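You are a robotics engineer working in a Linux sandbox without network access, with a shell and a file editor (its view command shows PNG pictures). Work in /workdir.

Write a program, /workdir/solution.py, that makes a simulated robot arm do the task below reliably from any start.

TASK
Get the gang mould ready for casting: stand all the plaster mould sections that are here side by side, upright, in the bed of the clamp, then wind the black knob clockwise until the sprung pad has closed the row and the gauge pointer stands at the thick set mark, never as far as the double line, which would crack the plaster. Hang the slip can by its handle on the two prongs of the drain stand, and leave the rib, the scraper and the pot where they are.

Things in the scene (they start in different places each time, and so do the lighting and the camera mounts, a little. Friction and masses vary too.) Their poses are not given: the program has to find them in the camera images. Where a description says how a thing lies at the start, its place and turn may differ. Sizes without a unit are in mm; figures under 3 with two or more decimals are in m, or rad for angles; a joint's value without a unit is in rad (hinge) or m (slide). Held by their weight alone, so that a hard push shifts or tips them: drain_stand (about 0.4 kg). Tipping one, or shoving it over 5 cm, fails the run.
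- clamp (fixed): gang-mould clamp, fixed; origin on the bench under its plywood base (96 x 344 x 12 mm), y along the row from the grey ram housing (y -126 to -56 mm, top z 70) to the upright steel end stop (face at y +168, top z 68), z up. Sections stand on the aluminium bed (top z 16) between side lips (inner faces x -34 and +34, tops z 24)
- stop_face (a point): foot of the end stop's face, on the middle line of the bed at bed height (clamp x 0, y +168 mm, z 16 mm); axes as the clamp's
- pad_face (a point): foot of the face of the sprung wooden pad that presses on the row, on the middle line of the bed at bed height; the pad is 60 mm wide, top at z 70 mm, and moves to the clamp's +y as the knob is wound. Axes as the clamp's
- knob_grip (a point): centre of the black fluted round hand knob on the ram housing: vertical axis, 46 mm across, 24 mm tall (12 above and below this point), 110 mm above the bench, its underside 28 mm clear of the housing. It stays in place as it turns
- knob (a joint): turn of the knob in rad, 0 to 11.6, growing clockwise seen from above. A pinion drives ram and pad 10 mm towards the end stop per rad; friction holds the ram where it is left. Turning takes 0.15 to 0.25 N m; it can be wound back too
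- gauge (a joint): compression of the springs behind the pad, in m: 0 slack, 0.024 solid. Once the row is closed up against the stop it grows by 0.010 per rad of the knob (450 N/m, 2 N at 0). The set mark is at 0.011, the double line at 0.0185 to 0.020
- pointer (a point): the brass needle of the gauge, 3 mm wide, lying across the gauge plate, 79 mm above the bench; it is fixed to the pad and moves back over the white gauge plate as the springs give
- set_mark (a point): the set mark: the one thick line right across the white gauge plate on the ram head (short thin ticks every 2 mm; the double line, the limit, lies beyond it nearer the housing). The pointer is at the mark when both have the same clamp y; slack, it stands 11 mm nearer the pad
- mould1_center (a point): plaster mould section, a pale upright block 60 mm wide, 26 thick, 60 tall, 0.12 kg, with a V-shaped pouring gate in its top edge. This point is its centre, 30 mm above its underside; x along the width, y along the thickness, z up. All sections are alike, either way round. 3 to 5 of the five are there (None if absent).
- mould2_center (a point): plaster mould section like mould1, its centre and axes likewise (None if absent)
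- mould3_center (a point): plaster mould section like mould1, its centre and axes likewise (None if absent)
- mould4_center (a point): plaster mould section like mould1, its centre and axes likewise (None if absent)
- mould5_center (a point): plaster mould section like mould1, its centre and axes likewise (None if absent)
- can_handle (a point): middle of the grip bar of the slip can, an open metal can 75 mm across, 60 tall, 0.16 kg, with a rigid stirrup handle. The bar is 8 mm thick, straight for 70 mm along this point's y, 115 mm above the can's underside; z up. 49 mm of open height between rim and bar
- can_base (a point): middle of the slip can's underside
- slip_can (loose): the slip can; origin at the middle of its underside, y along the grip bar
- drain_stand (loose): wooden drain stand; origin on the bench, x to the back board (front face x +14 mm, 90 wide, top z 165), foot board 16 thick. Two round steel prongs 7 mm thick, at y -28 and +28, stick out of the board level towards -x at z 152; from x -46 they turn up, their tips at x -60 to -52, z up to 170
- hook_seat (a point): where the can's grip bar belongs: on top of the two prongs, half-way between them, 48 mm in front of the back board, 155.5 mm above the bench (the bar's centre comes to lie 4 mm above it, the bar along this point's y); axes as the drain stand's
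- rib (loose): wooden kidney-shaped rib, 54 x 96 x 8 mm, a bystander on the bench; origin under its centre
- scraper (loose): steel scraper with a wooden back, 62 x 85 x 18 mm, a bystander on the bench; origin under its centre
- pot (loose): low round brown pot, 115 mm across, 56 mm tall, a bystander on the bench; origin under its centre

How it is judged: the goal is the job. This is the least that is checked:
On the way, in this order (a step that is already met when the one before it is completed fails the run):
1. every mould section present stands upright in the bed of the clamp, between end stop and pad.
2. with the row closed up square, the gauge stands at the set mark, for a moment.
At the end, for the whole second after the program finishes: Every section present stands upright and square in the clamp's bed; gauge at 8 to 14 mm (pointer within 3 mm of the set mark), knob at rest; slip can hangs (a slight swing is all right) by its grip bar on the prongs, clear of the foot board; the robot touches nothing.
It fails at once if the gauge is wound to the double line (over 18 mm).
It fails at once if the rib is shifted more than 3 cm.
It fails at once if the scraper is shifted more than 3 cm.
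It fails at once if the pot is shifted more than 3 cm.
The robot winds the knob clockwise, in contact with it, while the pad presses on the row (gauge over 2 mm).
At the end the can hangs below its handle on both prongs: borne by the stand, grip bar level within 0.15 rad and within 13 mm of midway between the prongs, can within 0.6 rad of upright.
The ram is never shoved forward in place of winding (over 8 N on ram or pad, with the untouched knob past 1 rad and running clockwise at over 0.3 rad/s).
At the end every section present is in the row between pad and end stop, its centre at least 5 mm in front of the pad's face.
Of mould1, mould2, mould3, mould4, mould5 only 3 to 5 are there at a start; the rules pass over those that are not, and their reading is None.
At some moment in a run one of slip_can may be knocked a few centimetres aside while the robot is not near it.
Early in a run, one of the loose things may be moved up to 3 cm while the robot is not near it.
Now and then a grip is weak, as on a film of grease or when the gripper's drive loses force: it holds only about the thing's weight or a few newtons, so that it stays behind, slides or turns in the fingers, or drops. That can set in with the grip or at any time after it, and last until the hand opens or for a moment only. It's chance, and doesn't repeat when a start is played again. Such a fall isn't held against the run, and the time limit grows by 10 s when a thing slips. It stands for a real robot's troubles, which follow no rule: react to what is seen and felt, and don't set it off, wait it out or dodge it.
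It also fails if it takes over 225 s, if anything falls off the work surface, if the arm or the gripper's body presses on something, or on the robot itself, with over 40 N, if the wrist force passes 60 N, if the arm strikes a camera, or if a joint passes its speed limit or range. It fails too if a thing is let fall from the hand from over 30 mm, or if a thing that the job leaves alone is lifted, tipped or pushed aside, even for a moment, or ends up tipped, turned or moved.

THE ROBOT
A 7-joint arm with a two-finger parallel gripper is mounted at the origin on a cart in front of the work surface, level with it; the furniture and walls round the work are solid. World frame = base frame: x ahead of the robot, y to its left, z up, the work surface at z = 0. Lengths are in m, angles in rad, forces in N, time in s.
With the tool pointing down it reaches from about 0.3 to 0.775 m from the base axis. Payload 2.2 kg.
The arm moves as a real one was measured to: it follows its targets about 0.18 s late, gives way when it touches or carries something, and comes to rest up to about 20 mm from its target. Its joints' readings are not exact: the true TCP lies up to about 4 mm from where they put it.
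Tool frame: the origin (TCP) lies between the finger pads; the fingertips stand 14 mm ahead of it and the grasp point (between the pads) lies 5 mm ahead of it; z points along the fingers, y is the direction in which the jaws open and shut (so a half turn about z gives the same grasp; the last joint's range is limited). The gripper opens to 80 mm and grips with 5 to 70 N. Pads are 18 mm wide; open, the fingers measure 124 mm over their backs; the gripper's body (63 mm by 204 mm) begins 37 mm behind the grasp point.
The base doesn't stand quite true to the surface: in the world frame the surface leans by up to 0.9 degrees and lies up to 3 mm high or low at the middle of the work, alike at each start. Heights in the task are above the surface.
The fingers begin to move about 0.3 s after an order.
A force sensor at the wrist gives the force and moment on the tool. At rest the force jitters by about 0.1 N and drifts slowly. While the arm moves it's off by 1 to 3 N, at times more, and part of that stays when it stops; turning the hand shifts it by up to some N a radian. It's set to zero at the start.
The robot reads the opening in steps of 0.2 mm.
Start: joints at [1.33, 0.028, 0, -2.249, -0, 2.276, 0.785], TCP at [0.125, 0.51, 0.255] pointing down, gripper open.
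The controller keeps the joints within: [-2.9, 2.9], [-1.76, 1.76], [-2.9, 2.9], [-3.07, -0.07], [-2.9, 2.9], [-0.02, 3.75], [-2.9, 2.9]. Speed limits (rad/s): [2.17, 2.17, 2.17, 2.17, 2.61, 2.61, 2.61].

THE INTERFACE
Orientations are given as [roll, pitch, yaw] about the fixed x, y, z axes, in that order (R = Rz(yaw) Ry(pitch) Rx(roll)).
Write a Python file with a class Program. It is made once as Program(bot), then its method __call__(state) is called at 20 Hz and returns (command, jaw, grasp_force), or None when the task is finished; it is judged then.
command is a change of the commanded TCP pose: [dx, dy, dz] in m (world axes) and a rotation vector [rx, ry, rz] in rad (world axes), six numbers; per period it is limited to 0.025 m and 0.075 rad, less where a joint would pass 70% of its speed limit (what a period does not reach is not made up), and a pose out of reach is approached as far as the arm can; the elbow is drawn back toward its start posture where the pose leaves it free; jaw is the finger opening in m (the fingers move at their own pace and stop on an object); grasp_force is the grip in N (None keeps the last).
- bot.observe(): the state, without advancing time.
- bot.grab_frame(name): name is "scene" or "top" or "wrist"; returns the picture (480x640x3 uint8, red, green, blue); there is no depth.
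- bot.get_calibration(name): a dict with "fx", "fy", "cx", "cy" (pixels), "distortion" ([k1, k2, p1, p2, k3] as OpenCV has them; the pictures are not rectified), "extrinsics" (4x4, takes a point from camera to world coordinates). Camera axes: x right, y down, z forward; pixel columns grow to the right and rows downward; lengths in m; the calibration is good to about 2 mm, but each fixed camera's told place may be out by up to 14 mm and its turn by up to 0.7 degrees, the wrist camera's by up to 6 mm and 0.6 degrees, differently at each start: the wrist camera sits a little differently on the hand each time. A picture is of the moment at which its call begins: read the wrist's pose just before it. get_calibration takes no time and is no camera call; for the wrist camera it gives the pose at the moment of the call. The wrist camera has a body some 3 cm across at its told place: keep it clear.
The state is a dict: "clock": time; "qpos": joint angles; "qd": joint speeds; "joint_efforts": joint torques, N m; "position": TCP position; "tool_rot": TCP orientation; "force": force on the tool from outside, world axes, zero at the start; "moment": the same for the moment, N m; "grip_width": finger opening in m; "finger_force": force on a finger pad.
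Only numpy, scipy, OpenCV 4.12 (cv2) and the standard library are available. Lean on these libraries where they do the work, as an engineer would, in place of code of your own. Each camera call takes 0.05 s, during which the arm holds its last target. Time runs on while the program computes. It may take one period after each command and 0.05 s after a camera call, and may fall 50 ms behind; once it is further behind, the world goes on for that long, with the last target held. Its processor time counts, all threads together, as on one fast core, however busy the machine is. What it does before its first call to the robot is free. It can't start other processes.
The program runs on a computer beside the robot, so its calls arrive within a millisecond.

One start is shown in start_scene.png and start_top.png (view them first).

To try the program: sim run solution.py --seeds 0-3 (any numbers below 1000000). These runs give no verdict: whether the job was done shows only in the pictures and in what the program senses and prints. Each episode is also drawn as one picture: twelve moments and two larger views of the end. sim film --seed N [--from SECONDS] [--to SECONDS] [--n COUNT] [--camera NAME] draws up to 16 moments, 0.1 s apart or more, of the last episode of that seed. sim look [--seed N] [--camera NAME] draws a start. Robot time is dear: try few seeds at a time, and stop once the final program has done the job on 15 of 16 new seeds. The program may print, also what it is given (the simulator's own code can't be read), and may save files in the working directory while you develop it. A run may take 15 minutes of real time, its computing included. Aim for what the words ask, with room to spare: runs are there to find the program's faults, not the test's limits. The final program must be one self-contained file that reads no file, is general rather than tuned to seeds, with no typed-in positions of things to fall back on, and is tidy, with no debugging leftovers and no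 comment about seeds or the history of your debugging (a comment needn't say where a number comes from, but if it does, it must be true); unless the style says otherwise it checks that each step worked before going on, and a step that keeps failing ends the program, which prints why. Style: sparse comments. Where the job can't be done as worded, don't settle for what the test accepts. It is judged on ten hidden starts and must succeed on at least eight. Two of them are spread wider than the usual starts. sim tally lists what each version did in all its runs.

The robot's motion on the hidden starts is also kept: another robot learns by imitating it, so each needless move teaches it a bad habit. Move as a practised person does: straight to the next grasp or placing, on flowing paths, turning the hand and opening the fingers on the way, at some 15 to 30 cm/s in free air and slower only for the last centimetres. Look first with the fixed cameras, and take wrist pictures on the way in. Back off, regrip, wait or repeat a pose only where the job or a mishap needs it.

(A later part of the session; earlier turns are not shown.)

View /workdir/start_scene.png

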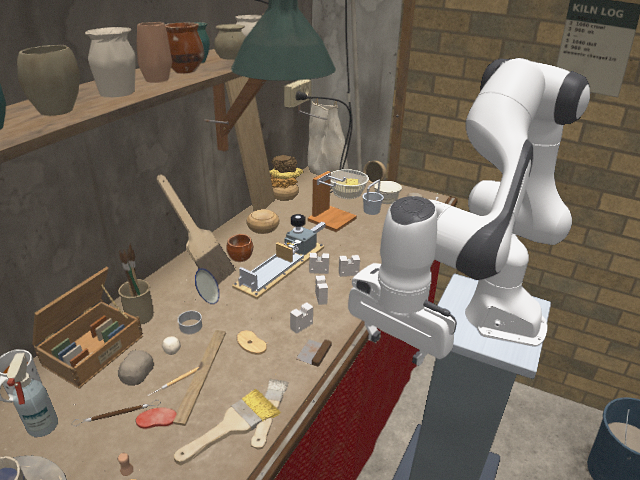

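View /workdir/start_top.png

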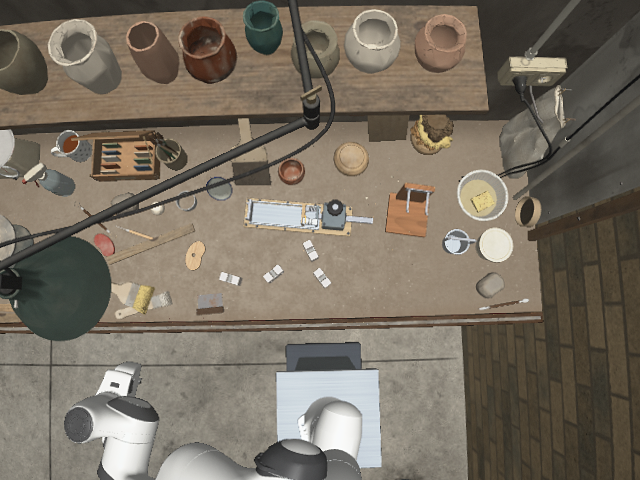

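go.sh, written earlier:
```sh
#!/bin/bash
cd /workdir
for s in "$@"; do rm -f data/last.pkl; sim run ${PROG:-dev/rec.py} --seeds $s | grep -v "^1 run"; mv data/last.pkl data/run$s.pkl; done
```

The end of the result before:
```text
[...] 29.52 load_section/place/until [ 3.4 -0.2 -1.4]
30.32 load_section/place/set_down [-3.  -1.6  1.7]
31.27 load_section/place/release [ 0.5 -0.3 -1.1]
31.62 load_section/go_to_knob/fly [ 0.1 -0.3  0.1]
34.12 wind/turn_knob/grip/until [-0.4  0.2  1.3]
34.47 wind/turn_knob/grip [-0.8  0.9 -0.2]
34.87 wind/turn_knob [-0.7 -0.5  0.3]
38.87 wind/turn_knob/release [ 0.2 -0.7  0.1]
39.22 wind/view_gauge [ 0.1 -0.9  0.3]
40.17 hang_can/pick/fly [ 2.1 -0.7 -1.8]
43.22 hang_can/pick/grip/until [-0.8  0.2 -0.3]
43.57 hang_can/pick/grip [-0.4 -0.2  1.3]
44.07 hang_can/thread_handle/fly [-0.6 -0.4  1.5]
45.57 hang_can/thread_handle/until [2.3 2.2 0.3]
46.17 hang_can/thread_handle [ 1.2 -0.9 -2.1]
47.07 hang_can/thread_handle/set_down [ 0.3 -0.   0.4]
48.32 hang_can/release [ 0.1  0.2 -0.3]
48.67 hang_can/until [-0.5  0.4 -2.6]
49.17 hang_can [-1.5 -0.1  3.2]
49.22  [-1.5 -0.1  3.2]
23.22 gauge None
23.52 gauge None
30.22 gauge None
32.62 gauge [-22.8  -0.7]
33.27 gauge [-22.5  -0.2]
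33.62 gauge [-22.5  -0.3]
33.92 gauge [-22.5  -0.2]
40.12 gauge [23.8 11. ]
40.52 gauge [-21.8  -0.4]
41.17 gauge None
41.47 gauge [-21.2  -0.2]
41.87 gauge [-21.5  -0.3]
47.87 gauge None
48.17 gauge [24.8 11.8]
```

```bash
cd /workdir && dev/go.sh 12 14 9 19
```

```text
seed 12: ran (57.63 s, 0.42 s of it while the program computed)
  peaks (forces smoothed over 0.04 s; joint_speed as a share of its limit): {'wrist_N': 33.47, 'joint_speed': 0.67}
  printed:
    45.5 s: the hand is held up
    46.1 s: the hand is held up
    47.1 s: the hand is held up
    Done: 5 sections clamped, gauge at 11.0 mm, can hung
seed 12 drawn, picture: /workdir/pics/film_49_12.png
seed 14: ran (54.8 s, 0.5 s of it while the program computed)
  peaks (forces smoothed over 0.04 s; joint_speed as a share of its limit): {'wrist_N': 6.06, 'joint_speed': 0.56}
  printed:
    31.1 s: the grip on the section is weak
    Done: 5 sections clamped, gauge at 10.7 mm, can hung
seed 14 drawn, picture: /workdir/pics/film_50_14.png
seed 9: ran (49.48 s, 0.43 s of it while the program computed)
  peaks (forces smoothed over 0.04 s; joint_speed as a share of its limit): {'wrist_N': 9.01, 'joint_speed': 0.56}
  printed:
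    Done: 4 sections clamped, gauge at 10.9 mm, can hung
seed 9 drawn, picture: /workdir/pics/film_51_9.png
seed 19: ran (63.05 s, 0.55 s of it while the program computed)
  peaks (forces smoothed over 0.04 s; joint_speed as a share of its limit): {'wrist_N': 26.57, 'joint_speed': 0.66}
  printed:
    17.7 s: the grip on the section is weak
    30.2 s: the hand is held up
    30.9 s: the hand is held up
    Done: 3 sections clamped, gauge at 11.6 mm, can hung
seed 19 drawn, picture: /workdir/pics/film_52_19.png
```

```bash
cd /workdir && python3 dev/show.py 12 log 43 49.5 2; python3 dev/show.py 12 notes 42 50
```

```bash
cd /workdir && python3 dev/show.py 19 phases | tail -60; python3 dev/show.py 19 log 28 32 2; python3 dev/show.py 19 notes 26 34
```

```text
43.00 [ 515.6 -209.5  193.1] -0.18 v21 [ 1.7 -2.4  1. ] F [ 0.9  1.1 -0.7] Mz0.01 w44.0 f0 cpu3 hang_can/pick/fly
43.10 [ 510.7 -228.1  189.6] -0.04 v18 [ 1.7 -1.   0.8] F [-0.8  0.3  0.3] Mz0.00 w44.0 f0 cpu2 hang_can/pick/fly
43.20 [ 508.1 -243.9  187.4] 0.10 v14 [ 0.1 -0.  -0.2] F [-0.8  1.2 -0.3] Mz0.02 w44.0 f0 cpu5 hang_can/pick/fly
43.30 [ 505.9 -256.6  184.7] 0.24 v12 [-1.4  0.  -0.3] F [-0.1  0.1  1.5] Mz-0.01 w44.0 f0 cpu2 hang_can/pick/fly
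43.40 [ 503.2 -267.9  181.6] 0.39 v12 [-2.  -0.2  0.3] F [-1.3 -0.   1.2] Mz0.01 w44.0 f0 cpu4 hang_can/pick/fly
43.50 [ 500.  -279.4  178.5] 0.53 v13 [-2.  -0.2  0.9] F [-0.7  0.6 -1.2] Mz-0.00 w44.0 f0 cpu1 hang_can/pick/fly
43.60 [ 496.1 -291.3  175.9] 0.68 v12 [-1.4  0.2  1. ] F [0.2 0.2 1. ] Mz0.00 w44.0 f0 cpu3 hang_can/pick/fly
43.70 [ 492.3 -302.3  173.9] 0.83 v11 [-0.9 -0.2  0.5] F [-0.3  1.   0.3] Mz0.00 w44.0 f0 cpu4 hang_can/pick/fly
43.85 [ 487.6 -315.8  171.7] 1.04 v8 [ 0.2  0.6 -0. ] F [-0.5 -0.5  0.1] Mz0.06 w44.0 f0 cpu2 hang_can/pick/fly
43.95 [ 485.3 -321.1  170.6] 1.14 v3 [1.2 1.3 0.1] F [-0.1 -0.7 -0.6] Mz-0.03 w44.0 f0 cpu3 hang_can/pick/fly
44.05 [ 484.7 -322.1  169.9] 1.26 v1 [1.3 0.7 0.3] F [-0.6 -0.8  0.3] Mz0.00 w44.0 f0 cpu4 hang_can/pick/fly
44.15 [ 485.1 -321.4  168.7] 1.39 v2 [ 0.9 -0.3  0.1] F [0.2 0.6 0.8] Mz0.00 w44.0 f0 cpu2 hang_can/pick/fly
44.25 [ 485.5 -321.7  165.8] 1.52 v4 [ 0.5 -0.3 -0.9] F [-0.3 -0.2  1. ] Mz0.02 w44.0 f0 cpu2 hang_can/pick/fly
44.40 [ 485.6 -323.2  155.4] 1.71 v9 [ 0.3  0.6 -0.6] F [ 0.8 -1.   0.2] Mz0.07 w44.0 f0 cpu2 hang_can/pick/fly
44.50 [ 485.2 -324.   146.5] 1.78 v9 [0.7 1.2 0.4] F [-0.1 -0.4  1.2] Mz0.00 w44.0 f0 cpu3 hang_can/pick/fly
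44.60 [ 485.3 -324.2  138. ] 1.84 v8 [0.6 1.3 0.7] F [-0.1 -1.   0.4] Mz0.03 w44.0 f0 cpu3 hang_can/pick/fly
44.70 [ 487.  -326.4  133.7] 1.87 v3 [-1.2  3.5 -4. ] F [-3.2 -1.2  8.9] Mz-0.05 w44.0 f0 cpu4 hang_can/pick/fly
44.80 [ 488.1 -328.5  132.9] 1.91 v2 [ -2.2   5.5 -10.4] F [ 0.5 -4.3  9.9] Mz-0.31 w44.0 f0 cpu2 hang_can/pick/fly
44.90 [ 489.7 -329.5  133. ] 1.98 v3 [ -3.9   6.5 -14.8] F [ 0.8 -4.8 13.4] Mz-0.42 w44.0 f0 cpu4 hang_can/pick/fly
45.00 [ 489.5 -328.9  131.8] 2.09 v7 [ -3.7   5.8 -15.2] F [ 0.7 -4.3  6.5] Mz-0.11 w44.0 f0 cpu4 hang_can/pick/fly
45.10 [ 490.6 -327.1  130.2] 2.22 v3 [ -4.9   4.  -13.8] F [ 2.2 -3.  17.9] Mz-0.08 w44.0 f8 cpu1 hang_can/pick/grip/until
45.20 [ 492.3 -324.8  130.2] 2.35 v3 [ -6.7   1.6 -13.8] F [ 2.8 -2.8 18.7] Mz-0.04 w44.0 f9 cpu3 hang_can/pick/grip/until
45.30 [ 493.1 -323.6  130.2] 2.48 v0 [ -7.6   0.4 -13.8] F [ 3.5 -2.4 20.1] Mz-0.07 w44.0 f10 cpu3 hang_can/pick/grip/until
45.40 [ 492.9 -323.7  129.9] 2.60 v1 [ -7.5   0.5 -13.5] F [ 4.  -1.6 20.9] Mz-0.05 w44.0 f10 cpu2 hang_can/pick/grip/until
45.50 [ 493.4 -322.3  129.6] 2.71 v3 [ -8.   -1.  -13.2] F [ 5.2  1.7 24.5] Mz-0.04 w37.9 f12 cpu2 let_go/release
45.60 [ 494.9 -319.3  129.6] 2.78 v3 [ -9.6  -4.1 -13.2] F [ 4.8  4.9 28. ] Mz0.02 w28.4 f14 cpu2 let_go/release
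45.70 [ 495.8 -317.3  129.4] 2.82 v1 [-10.5  -6.  -13. ] F [ 3.7  6.3 32.6] Mz0.02 w18.4 f16 cpu7 let_go/release
45.80 [ 495.1 -317.5  129.4] 2.85 v2 [ -9.8  -5.8 -12.9] F [ 4.8  6.1 32.1] Mz0.04 w8.4 f16 cpu2 let_go/release
45.90 [ 493.1 -320.2  129.6] 2.85 v5 [ -6.7  -3.  -11.4] F [ 6.7  1.7 26.1] Mz-0.01 w14.8 f13 cpu4 let_go/release
46.00 [ 490.5 -323.9  129.6] 2.85 v3 [-1.9  0.9 -7.8] F [ 5.1 -1.1 23.4] Mz0.00 w24.3 f11 cpu3 let_go/release
46.10 [ 488.7 -325.8  129.9] 2.85 v2 [ 2.5  3.2 -3.8] F [ 4.6 -2.1 22.5] Mz-0.02 w34.0 f11 cpu2 let_go/release
46.20 [ 487.4 -325.4  129.6] 2.85 v1 [ 5.5  3.1 -0.7] F [ 3.6 -1.7 21.8] Mz0.00 w44.0 f11 cpu3 let_go/until
46.30 [ 487.3 -324.1  129.3] 2.85 v2 [6.1 1.9 0.3] F [ 2.8 -0.6 21.1] Mz0.01 w54.3 f10 cpu1 let_go/until
46.40 [ 488.1 -321.9  128.6] 2.86 v3 [ 5.3 -0.4  1.1] F [ 2.5  0.9 20.2] Mz-0.00 w64.2 f10 cpu2 let_go/until
46.55 [ 490.2 -318.   127.5] 2.86 v3 [ 3.2 -4.3  2.2] F [ 2.7  2.2 20.7] Mz-0.01 w66.7 f10 cpu85 hang_can/pick/fly
46.65 [ 491.4 -317.5  128. ] 2.86 v1 [ 2.  -4.7  1.7] F [ 2.6  1.8 21.4] Mz-0.00 w57.7 f10 cpu6 hang_can/pick/fly
46.75 [ 491.2 -320.2  128.9] 2.86 v4 [ 2.2 -2.1  0.8] F [ 2.6  0.7 20.1] Mz-0.01 w47.9 f10 cpu5 hang_can/pick/fly
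46.85 [ 489.3 -324.1  129.7] 2.87 v4 [3.7 1.7 2.2] F [ 2.6 -1.1 16.1] Mz-0.01 w44.5 f8 cpu6 hang_can/pick/fly
46.95 [ 487.2 -326.5  130.7] 2.89 v3 [ 4.   4.  10.4] F [ 2.2 -1.9  8.4] Mz-0.01 w44.0 f4 cpu2 hang_can/pick/fly
47.05 [ 483.2 -324.7  132.2] 2.94 v7 [ 5.1  2.2 23. ] F [ 1.4 -1.3 -0.2] Mz0.03 w44.0 f0 cpu3 hang_can/pick/fly
47.15 [ 478.7 -321.3  136.2] 3.03 v8 [ 6.9 -1.1 31.5] F [ 1.  -1.2 -1.4] Mz0.04 w44.0 f0 cpu2 let_go/release
47.25 [ 478.8 -317.7  144.5] 3.13 v9 [ 5.2 -4.2 28.9] F [1.4 0.4 0.4] Mz0.07 w44.0 f0 cpu4 let_go/until
47.35 [ 477.7 -315.7  150.3] -3.08 v4 [ 5.4 -5.5 23.7] F [2.6 0.2 0.9] Mz0.05 w44.0 f0 cpu4 let_go/until
47.45 [ 473.  -315.3  151.2] -3.01 v5 [ 9.5 -5.4 22.4] F [ 1.5 -0.3  1. ] Mz0.05 w44.0 f0 cpu8 let_go/until
47.55 [ 470.1 -315.7  147.5] -2.96 v7 [11.6 -4.6 21.7] F [ 2.9 -1.3  1.4] Mz0.10 w44.0 f0 cpu3 let_go/until
47.65 [ 468.8 -316.8  140. ] -2.94 v8 [11.9 -3.7 18.9] F [ 1.2 -1.1  0.6] Mz0.07 w44.0 f0 cpu5 let_go/until
47.75 [ 470.9 -317.8  132.8] -2.94 v7 [ 8.7 -3.2 13.9] F [ 1.9 -0.8 -0.3] Mz0.06 w44.0 f0 cpu4 let_go/until
47.90 [ 474.1 -319.4  131.4] -2.93 v1 [ 4.7 -1.8  5.5] F [ 1.  -0.4  0.7] Mz0.06 w44.0 f0 cpu73 hang_can/pick/fly
48.00 [ 474.2 -319.1  130.2] -2.93 v1 [ 4.5 -2.1  5.9] F [-0.3 -0.3  5.8] Mz0.02 w44.0 f3 cpu2 hang_can/pick/fly
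48.10 [ 475.  -319.3  130.8] -2.93 v1 [ 3.7 -2.   5.5] F [ 1.3 -0.4  0.1] Mz0.05 w44.0 f0 cpu4 hang_can/pick/fly
48.20 [ 477.2 -319.3  133.7] -2.93 v7 [ 1.5 -2.1  4.4] F [ 1.2  0.  -0.4] Mz0.05 w44.0 f0 cpu2 hang_can/pick/fly
48.30 [ 480.4 -323.4  140.8] -2.93 v11 [-1.3  0.6  4.8] F [ 1.8 -0.3 -0.3] Mz0.06 w44.0 f0 cpu3 hang_can/pick/fly
48.40 [ 481.2 -328.7  150.7] -2.95 v12 [-1.3  2.9  6.6] F [ 1.8 -0.6 -0. ] Mz0.07 w44.0 f0 cpu2 hang_can/pick/fly
48.50 [ 481.2 -332.3  161.3] -3.00 v10 [-0.4  3.   6.3] F [ 2.3 -0.6  1.1] Mz0.08 w44.0 f0 cpu4 hang_can/pick/fly
48.60 [ 480.8 -334.   169. ] -3.08 v6 [0.6 2.6 3.3] F [ 1.1 -0.4  0.7] Mz0.07 w44.0 f0 cpu1 hang_can/pick/fly
48.75 [ 480.5 -333.6  172.6] 3.04 v1 [1.  1.8 0.2] F [ 1.3 -1.1  0.6] Mz-0.01 w44.0 f0 cpu4 hang_can/pick/fly
48.85 [ 480.4 -334.   171.5] 2.96 v2 [1.1 2.5 1.3] F [ 1.6 -0.7  0.6] Mz0.07 w44.0 f0 cpu5 hang_can/pick/fly
48.95 [ 480.3 -333.   169.7] 2.85 v2 [1.3 1.6 3.1] F [ 0.4 -0.6 -0.1] Mz0.03 w44.0 f0 cpu2 hang_can/pick/fly
49.05 [ 480.9 -331.8  169.5] 2.74 v2 [0.6 0.7 3.2] F [ 1.  -0.5 -0.9] Mz0.05 w44.0 f0 cpu3 hang_can/pick/fly
49.15 [ 482.2 -331.2  170.6] 2.63 v2 [-0.8  0.3  2.2] F [ 1.3 -0.5  0.1] Mz0.03 w44.0 f0 cpu4 hang_can/pick/fly
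49.25 [ 482.2 -330.   171.1] 2.52 v1 [-0.9 -0.5  1.7] F [ 1.3 -1.4  0.4] Mz0.04 w44.0 f0 cpu2 hang_can/pick/fly
49.35 [ 481.3 -329.5  171.4] 2.41 v1 [-0.1 -0.7  1.4] F [ 0.6 -0.6 -0.1] Mz0.05 w44.0 f0 cpu2 hang_can/pick/fly
49.50 [ 480.6 -329.7  171.6] 2.23 v0 [ 0.6 -0.1  1.1] F [ 0.2 -0.9 -0.4] Mz0.03 w44.0 f0 cpu93 hang_can/pick/fly
42.55 locate can [ 485.  -323.2   -1.6] [ -6.8   9.4 260.9] 0.67 tcp [ 538.8 -134.4  212.3] 
42.55 locate can [ 485.3 -322.8   -1.1] [ -7.    7.6 236.5] 0.69 tcp [ 538.8 -134.4  212.3] 
43.75 locate can [ 485.2 -323.8   -0.2] [ -4.7   7.4 290.8] 0.62 tcp [ 490.7 -307.2  173.1] 
43.75 locate can [ 485.1 -323.9   -0.3] [ -5.7   8.8 300.6] 0.62 tcp [ 490.7 -307.2  173.1] 
43.75 locate stand [ 628.1 -330.8   -0.7] [ -1.7  -0.9 -48.5] 0.67 tcp [ 490.7 -307.2  173.1] 
44.30 locate can [ 485.6 -324.4   -0.1] [ -7.    3.  304.1] 0.45 tcp [ 485.6 -322.1  163.2] 
44.30 locate can [ 486.  -324.4    0. ] [  -8.5    6.8 1271.7] 0.5 tcp [ 485.6 -322.1  163.2] 
46.50 locate can [ 483.2 -317.7   -2.3] [  -9.3   35.5 2667.1] 0.54 tcp [ 489.4 -319.2  127.5] 
46.50 locate can [ 483.5 -318.3   -1.1] [  -5.5   47.6 2663.6] 0.52 tcp [ 489.4 -319.2  127.5] 
47.85 locate can [ 482.9 -328.2    0. ] [  -3.2   17.4 2827.7] 0.87 tcp [ 473.8 -319.2  131.3] 
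47.85 locate can [ 482.6 -328.2   -0.2] [  -0.8   12.4 2824.3] 0.89 tcp [ 473.8 -319.2  131.3] 
48.65 locate can [ 483.1 -328.7    0.1] [   1.8   20.2 2842.5] 0.75 tcp [ 480.7 -333.9  171.2] 
48.65 locate can [ 483.1 -328.9    0.2] [   4.2   20.5 2841.2] 0.75 tcp [ 480.7 -333.9  171.2] 
49.45 locate can [ 482.  -328.6    0.2] [   3.8   14.9 2843.8] 0.84 tcp [ 480.7 -329.8  171.6] 
49.45 locate can [ 481.9 -328.6    0.1] [   3.1   14.3 2844.4] 0.85 tcp [ 480.7 -329.8  171.6] 
49.45 locate stand [ 624.3 -317.3    0. ] [  -2.7   -1.  -196.9] 0.64 tcp [ 480.7 -329.8  171.6]
```

```text
3.80 load_section/place/fly [ 0.2 -0.4  1. ]
5.05 load_section/place/until [ 0.4 -0.5  1.8]
5.85 load_section/place/set_down [-0.9 -1.7  0.1]
6.90 load_section/place/release [ 1.  -0.8 -0.5]
7.00 load_section/place/release/look_from_above [ 0.9 -1.1 -0.1]
7.05 load_section/place/release [ 0.9 -1.3  0.1]
7.25 load_section/pick/fly [ 0.9 -2.1 -0.6]
9.90 load_section/pick/grip/until [-1.3  0.  -0. ]
10.25 load_section/pick/grip [0.1 0.4 1.4]
10.50 load_section/place/fly [ 0.  -0.1  1. ]
11.90 load_section/place/until [-0.8  0.6  1.2]
12.70 load_section/place/set_down [-2.  -1.5 -0.8]
14.00 load_section/place/release [ 0.3  0.2 -0.2]
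14.10 load_section/place/release/look_from_above [ 0.3 -0.2 -0.1]
14.15 load_section/place/release [ 0.2 -0.2 -0.1]
14.35 load_section/pick/fly [ 0.  -0.2 -0.2]
16.90 load_section/pick/grip/until [-0.4 -0.8  0.2]
17.25 load_section/pick/grip [0.2 0.5 0.4]
17.50 load_section/place/fly [-0.   0.1  0.2]
17.70 let_go [-0.1  0.2  0.2]
18.40 let_go/release [-0.4 -0.6 -2.7]
18.80 load_section/pick/fly [ 0.2 -0.9 -0.7]
19.30 load_section/pick/grip/until [-0.  -0.4 -0.2]
19.65 load_section/pick/grip [ 0.9 -0.  -0.3]
19.90 load_section/place/fly [0.9 0.2 0.1]
21.20 load_section/place/until [0.7 2.7 1.1]
22.05 load_section/place/set_down [-1.2 -0.5  0.4]
23.15 load_section/place/release [ 1.  -0.5 -0.1]
23.50 load_section/go_to_knob/fly [ 0.1 -1.5 -0.4]
27.75 wind/turn_knob/grip/until [ 1.3 -2.5  3.8]
28.10 wind/turn_knob/grip [-0.9 -0.6  1.2]
28.50 wind/turn_knob [-1.3 -0.9  0.6]
30.00 wind/turn_knob/release [ -0.4 -17.6   1. ]
30.25 let_go/release [  2.  -19.1   0.8]
30.35 let_go/until [  2.3 -18.6   1. ]
30.85 let_go/release [ 6.  19.9  7.9]
30.90 let_go/until [ 5.7 15.9  7.5]
31.45 wind/view_gauge [1.4 5.9 6.4]
32.65 wind/go_to_knob/fly [ 3.1 -1.2 -0.1]
37.00 wind/turn_knob/grip/until [-0.1 -3.4  1.1]
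37.35 wind/turn_knob/grip [-0.7 -3.9 -0.1]
37.75 wind/turn_knob [-1.7 -0.7  0.5]
41.90 wind/turn_knob/release [-0.6 -1.5 -0. ]
42.25 wind/turn_knob/until [-0.8 -2.3  0.2]
46.25 wind/turn_knob/grip/until [-0.2 -3.5 -0.1]
46.60 wind/turn_knob/grip [-0.2 -3.2 -0.1]
47.00 wind/turn_knob [-0.8 -0.4  1.5]
51.30 wind/turn_knob/release [-1.  -0.5  1. ]
51.65 wind/view_gauge [-1.3 -1.4  0.7]
52.95 hang_can/pick/fly [ 2.2 -5.7 -0.1]
55.60 hang_can/pick/grip/until [-2.4 -2.2  0.7]
55.95 hang_can/pick/grip [-5.  -4.1  0.6]
56.40 hang_can/thread_handle/fly [-5.2 -4.   1.2]
57.50 hang_can/thread_handle/until [ 0.6 -4.1  0.9]
58.10 hang_can/thread_handle [ 0.6 -3.1 -0.5]
58.95 hang_can/thread_handle/set_down [-0.3 -1.8  0.3]
60.65 hang_can/release [-0.4  0.4 -3.8]
61.00 hang_can/until [-0.6  0.4 -3.8]
61.50 hang_can [-3.   0.1  4.2]
61.55  [-3.   0.1  4.2]
28.00 [627.6 -72.1 115.8] -2.78 v3 [-0.9 -0.8 -0.9] F [-1.  -0.8  0.2] Mz-0.02 w79.9 f0 cpu1 wind/turn_knob/grip/until
28.10 [627.8 -72.  112.8] -2.79 v2 [-0.9 -0.6  1.2] F [-1.3 -1.  -0.8] Mz-0.01 w77.9 f0 cpu3 wind/turn_knob/grip
28.20 [628.5 -72.4 111.7] -2.79 v1 [-1.3  0.2  2.2] F [-1.8 -0.7 -0.8] Mz-0.01 w69.2 f0 cpu2 wind/turn_knob/grip
28.30 [629.2 -73.6 112.5] -2.80 v2 [-2.   1.5  1.4] F [-1.1 -1.  -0.3] Mz-0.01 w59.2 f0 cpu4 wind/turn_knob/grip
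28.40 [629.2 -73.1 113.5] -2.81 v6 [-1.9  1.1  0.4] F [-4.6  4.1  0.7] Mz-0.01 w49.5 f4 cpu1 wind/turn_knob/grip
28.50 [628.5 -71.2 113.3] -2.81 v0 [-1.3 -0.9  0.6] F [-0.5 -2.2 -1.9] Mz0.09 w45.6 f40 cpu3 wind/turn_knob
28.60 [628.5 -71.1 113.3] -2.81 v0 [-1.2 -1.   0.6] F [ 0.4 -2.6 -0.3] Mz0.12 w45.6 f39 cpu5 wind/turn_knob
28.70 [628.5 -71.2 113.3] -2.82 v0 [-1.3 -0.9  0.6] F [-0.5 -1.6 -0.1] Mz0.11 w45.6 f40 cpu2 wind/turn_knob
28.80 [628.5 -71.1 113.3] -2.82 v0 [-1.2 -1.   0.6] F [ 0.1 -2.5 -1.1] Mz-0.02 w45.6 f39 cpu6 wind/turn_knob
28.90 [628.5 -71.  113.4] -2.80 v0 [-1.2 -1.1  0.5] F [ 1.3 -2.3 -3. ] Mz-0.16 w45.6 f39 cpu4 wind/turn_knob
29.00 [628.4 -71.  113.4] -2.75 v0 [-1.2 -1.1  0.5] F [ 1.7 -2.6 -3.3] Mz-0.17 w45.6 f39 cpu2 wind/turn_knob
29.10 [628.4 -70.9 113.4] -2.66 v0 [-1.2 -1.1  0.5] F [-0.  -1.1 -1.7] Mz-0.18 w45.6 f39 cpu4 wind/turn_knob
29.20 [628.2 -70.7 113.3] -2.55 v0 [-1.  -1.4  0.6] F [ 2.  -1.4 -0.6] Mz-0.16 w45.6 f39 cpu3 wind/turn_knob
29.30 [628.1 -70.5 113.2] -2.42 v1 [-0.9 -1.6  0.7] F [ 2.2 -2.5 -1. ] Mz-0.88 w45.4 f40 cpu3 wind/turn_knob
29.40 [629.1 -69.5 113.3] -2.33 v2 [-1.9 -2.6  0.6] F [-0.7  0.8 -0.5] Mz-1.48 w45.4 f40 cpu2 wind/turn_knob
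29.50 [630.3 -67.5 113.2] -2.21 v3 [-3.  -4.6  0.7] F [ 1.7  4.3 -0.5] Mz-1.63 w45.4 f40 cpu3 wind/turn_knob
29.60 [631.  -64.9 113.1] -2.08 v3 [-3.8 -7.1  0.8] F [ 2.2  6.9 -0.9] Mz-1.61 w45.4 f40 cpu2 wind/turn_knob
29.70 [631.2 -62.1 113. ] -1.96 v3 [-3.9 -9.9  0.9] F [2.3 9.8 0.6] Mz-1.44 w44.7 f41 cpu2 wind/turn_knob
29.80 [630.6 -59.1 112.9] -1.83 v3 [ -3.3 -12.9   1. ] F [ 0.5 12.7  1.5] Mz-1.20 w43.4 f41 cpu2 wind/turn_knob
29.90 [629.3 -56.5 112.9] -1.70 v3 [ -2.  -15.6   1.1] F [-0.9 15.5  1.9] Mz-1.02 w41.5 f40 cpu2 wind/turn_knob
30.00 [627.6 -54.5 112.9] -1.60 v2 [ -0.4 -17.6   1. ] F [-3.  17.8  3.8] Mz-0.89 w39.5 f40 cpu2 wind/turn_knob/release
30.10 [626.2 -53.4 113. ] -1.52 v1 [  1.  -18.7   0.9] F [-3.6 19.5  5. ] Mz-0.83 w38.1 f40 cpu4 wind/turn_knob/release
30.20 [625.4 -53.  113. ] -1.49 v1 [  1.8 -19.1   0.9] F [-3.  22.2  5.4] Mz-0.83 w37.2 f40 cpu5 wind/turn_knob/release
30.30 [625.1 -53.  113.1] -1.47 v0 [  2.1 -19.1   0.8] F [-3.1 24.5  5.8] Mz-0.85 w37.0 f40 cpu3 let_go/release
30.40 [625.1 -57.5 112.3] -1.46 v12 [  2.1 -14.6   1.6] F [-0.8 15.7  1.6] Mz-0.03 w43.4 f7 cpu4 let_go/until
30.50 [624.8 -82.1 110.3] -1.46 v32 [ 2.4 10.1  3.6] F [ 1.1 -1.3  0.7] Mz0.05 w52.7 f1 cpu2 let_go/until
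30.60 [ 618.9 -105.5  106. ] -1.48 v13 [ 8.3 34.4  7.9] F [-0.9 -5.6 -0.1] Mz-0.01 w62.7 f0 cpu2 let_go/until
30.70 [ 616.5 -103.3  103.1] -1.48 v13 [10.2 36.1 10.6] F [-0.6 -4.6 -1. ] Mz0.00 w72.6 f0 cpu2 let_go/until
30.80 [619.  -86.5 104.6] -1.48 v19 [ 7.1 25.4  8.8] F [ 0.1 -1.5  0.2] Mz-0.00 w79.0 f0 cpu3 let_go/until
30.90 [619.9 -71.6 105.7] -1.48 v10 [ 5.7 15.9  7.5] F [ 0.1  0.  -0.2] Mz-0.01 w79.9 f0 cpu2 let_go/until
31.00 [619.  -66.2 105.3] -1.48 v2 [ 6.3 13.   7.8] F [-0.7 -1.3 -0.6] Mz0.00 w79.9 f0 cpu3 let_go/until
31.10 [619.1 -65.4 104.8] -1.48 v1 [ 6.2 12.4  8.2] F [-0.2 -1.3 -0.7] Mz-0.02 w79.9 f0 cpu4 let_go/until
31.20 [619.9 -65.7 104.5] -1.47 v2 [ 5.1 11.5  8.2] F [-0.4 -0.9 -0.1] Mz-0.00 w79.9 f0 cpu5 let_go/until
31.30 [620.4 -68.9 103.4] -1.47 v5 [3.4 9.5 7.7] F [-0.4 -1.1 -0.2] Mz-0.00 w79.9 f0 cpu2 let_go/until
31.40 [620.1 -74.2 101.7] -1.47 v6 [2.  6.9 6.9] F [-0.1 -1.6 -0.7] Mz0.00 w79.9 f0 cpu3 let_go/until
31.50 [619.8 -79.8 100.6] -1.47 v5 [0.8 5.4 5.9] F [-0.2 -1.7 -0.8] Mz-0.00 w79.9 f0 cpu5 wind/view_gauge
31.60 [619.8 -84.1 100.7] -1.47 v3 [0.1 6.5 4.8] F [-0.1 -1.5 -0.6] Mz0.01 w79.9 f0 cpu4 wind/view_gauge
31.70 [619.9 -86.4 102.2] -1.46 v3 [-0.1  8.4  3.2] F [-0.2 -2.1 -0.8] Mz0.00 w79.9 f0 cpu4 wind/view_gauge
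31.80 [621.  -85.9 107. ] -1.47 v8 [-0.9  8.3 -0.4] F [-0.3 -2.8 -1.2] Mz-0.01 w79.9 f0 cpu4 wind/view_gauge
31.90 [623.6 -81.  115.8] -1.47 v12 [-2.   5.1 -3.8] F [ 0.2 -0.8 -0.7] Mz-0.01 w79.9 f0 cpu3 wind/view_gauge
26.00 locate clamp [627.2  19.4  -2. ] [  -9.2   -5.3 -204.5] 0.52 tcp [631.9   2.8 145.9] 
26.00 gauge [-19.5   0.1]
26.85 locate clamp [626.2  19.   -2.7] [ -10.4   -5.8 -189.8] 0.57 tcp [623.5 -50.5 144.2] 
26.85 gauge None
27.20 locate clamp [626.5  18.   -2. ] [ -11.    -6.4 -185.3] 0.56 tcp [615.1 -63.  136.9] 
27.20 gauge [-19.5  -0.2]
27.50 locate clamp [626.8  19.1  -2.5] [ -11.8   -6.3 -181. ] 0.7 tcp [623.5 -67.7 124.5] 
27.50 gauge [-19.3  -0. ]
32.00 locate clamp [627.2  20.   -1.6] [ -13.1   -8.2 -181.1] 0.44 tcp [625.1 -74.7 126.6] 
32.00 gauge None
32.30 locate clamp [627.1  19.6  -0.7] [ -12.1   -9.4 -181. ] 0.56 tcp [623.6 -71.6 171. ] 
32.30 gauge None
32.60 locate clamp [627.1  19.   -1. ] [ -11.2  -10.6 -181.5] 0.72 tcp [623.3 -68.3 220.9] 
32.60 locate s1 [642.7 112.6  11.9] [  -4.5   -3.8 -171. ] 0.88 tcp [623.3 -68.3 220.9] 
32.60 gauge [-23.2  -0.3]
33.45 locate clamp [627.1  19.2  -2.9] [  -9.9  -11.7 -172.6] 0.67 tcp [625.8 -70.4 273.8] 
33.45 locate s2 [651.2 165.6  16.6] [  -1.1   -1.4 -150.4] 0.87 tcp [625.8 -70.4 273.8] 
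33.45 gauge [-23.5  -0.3]
```

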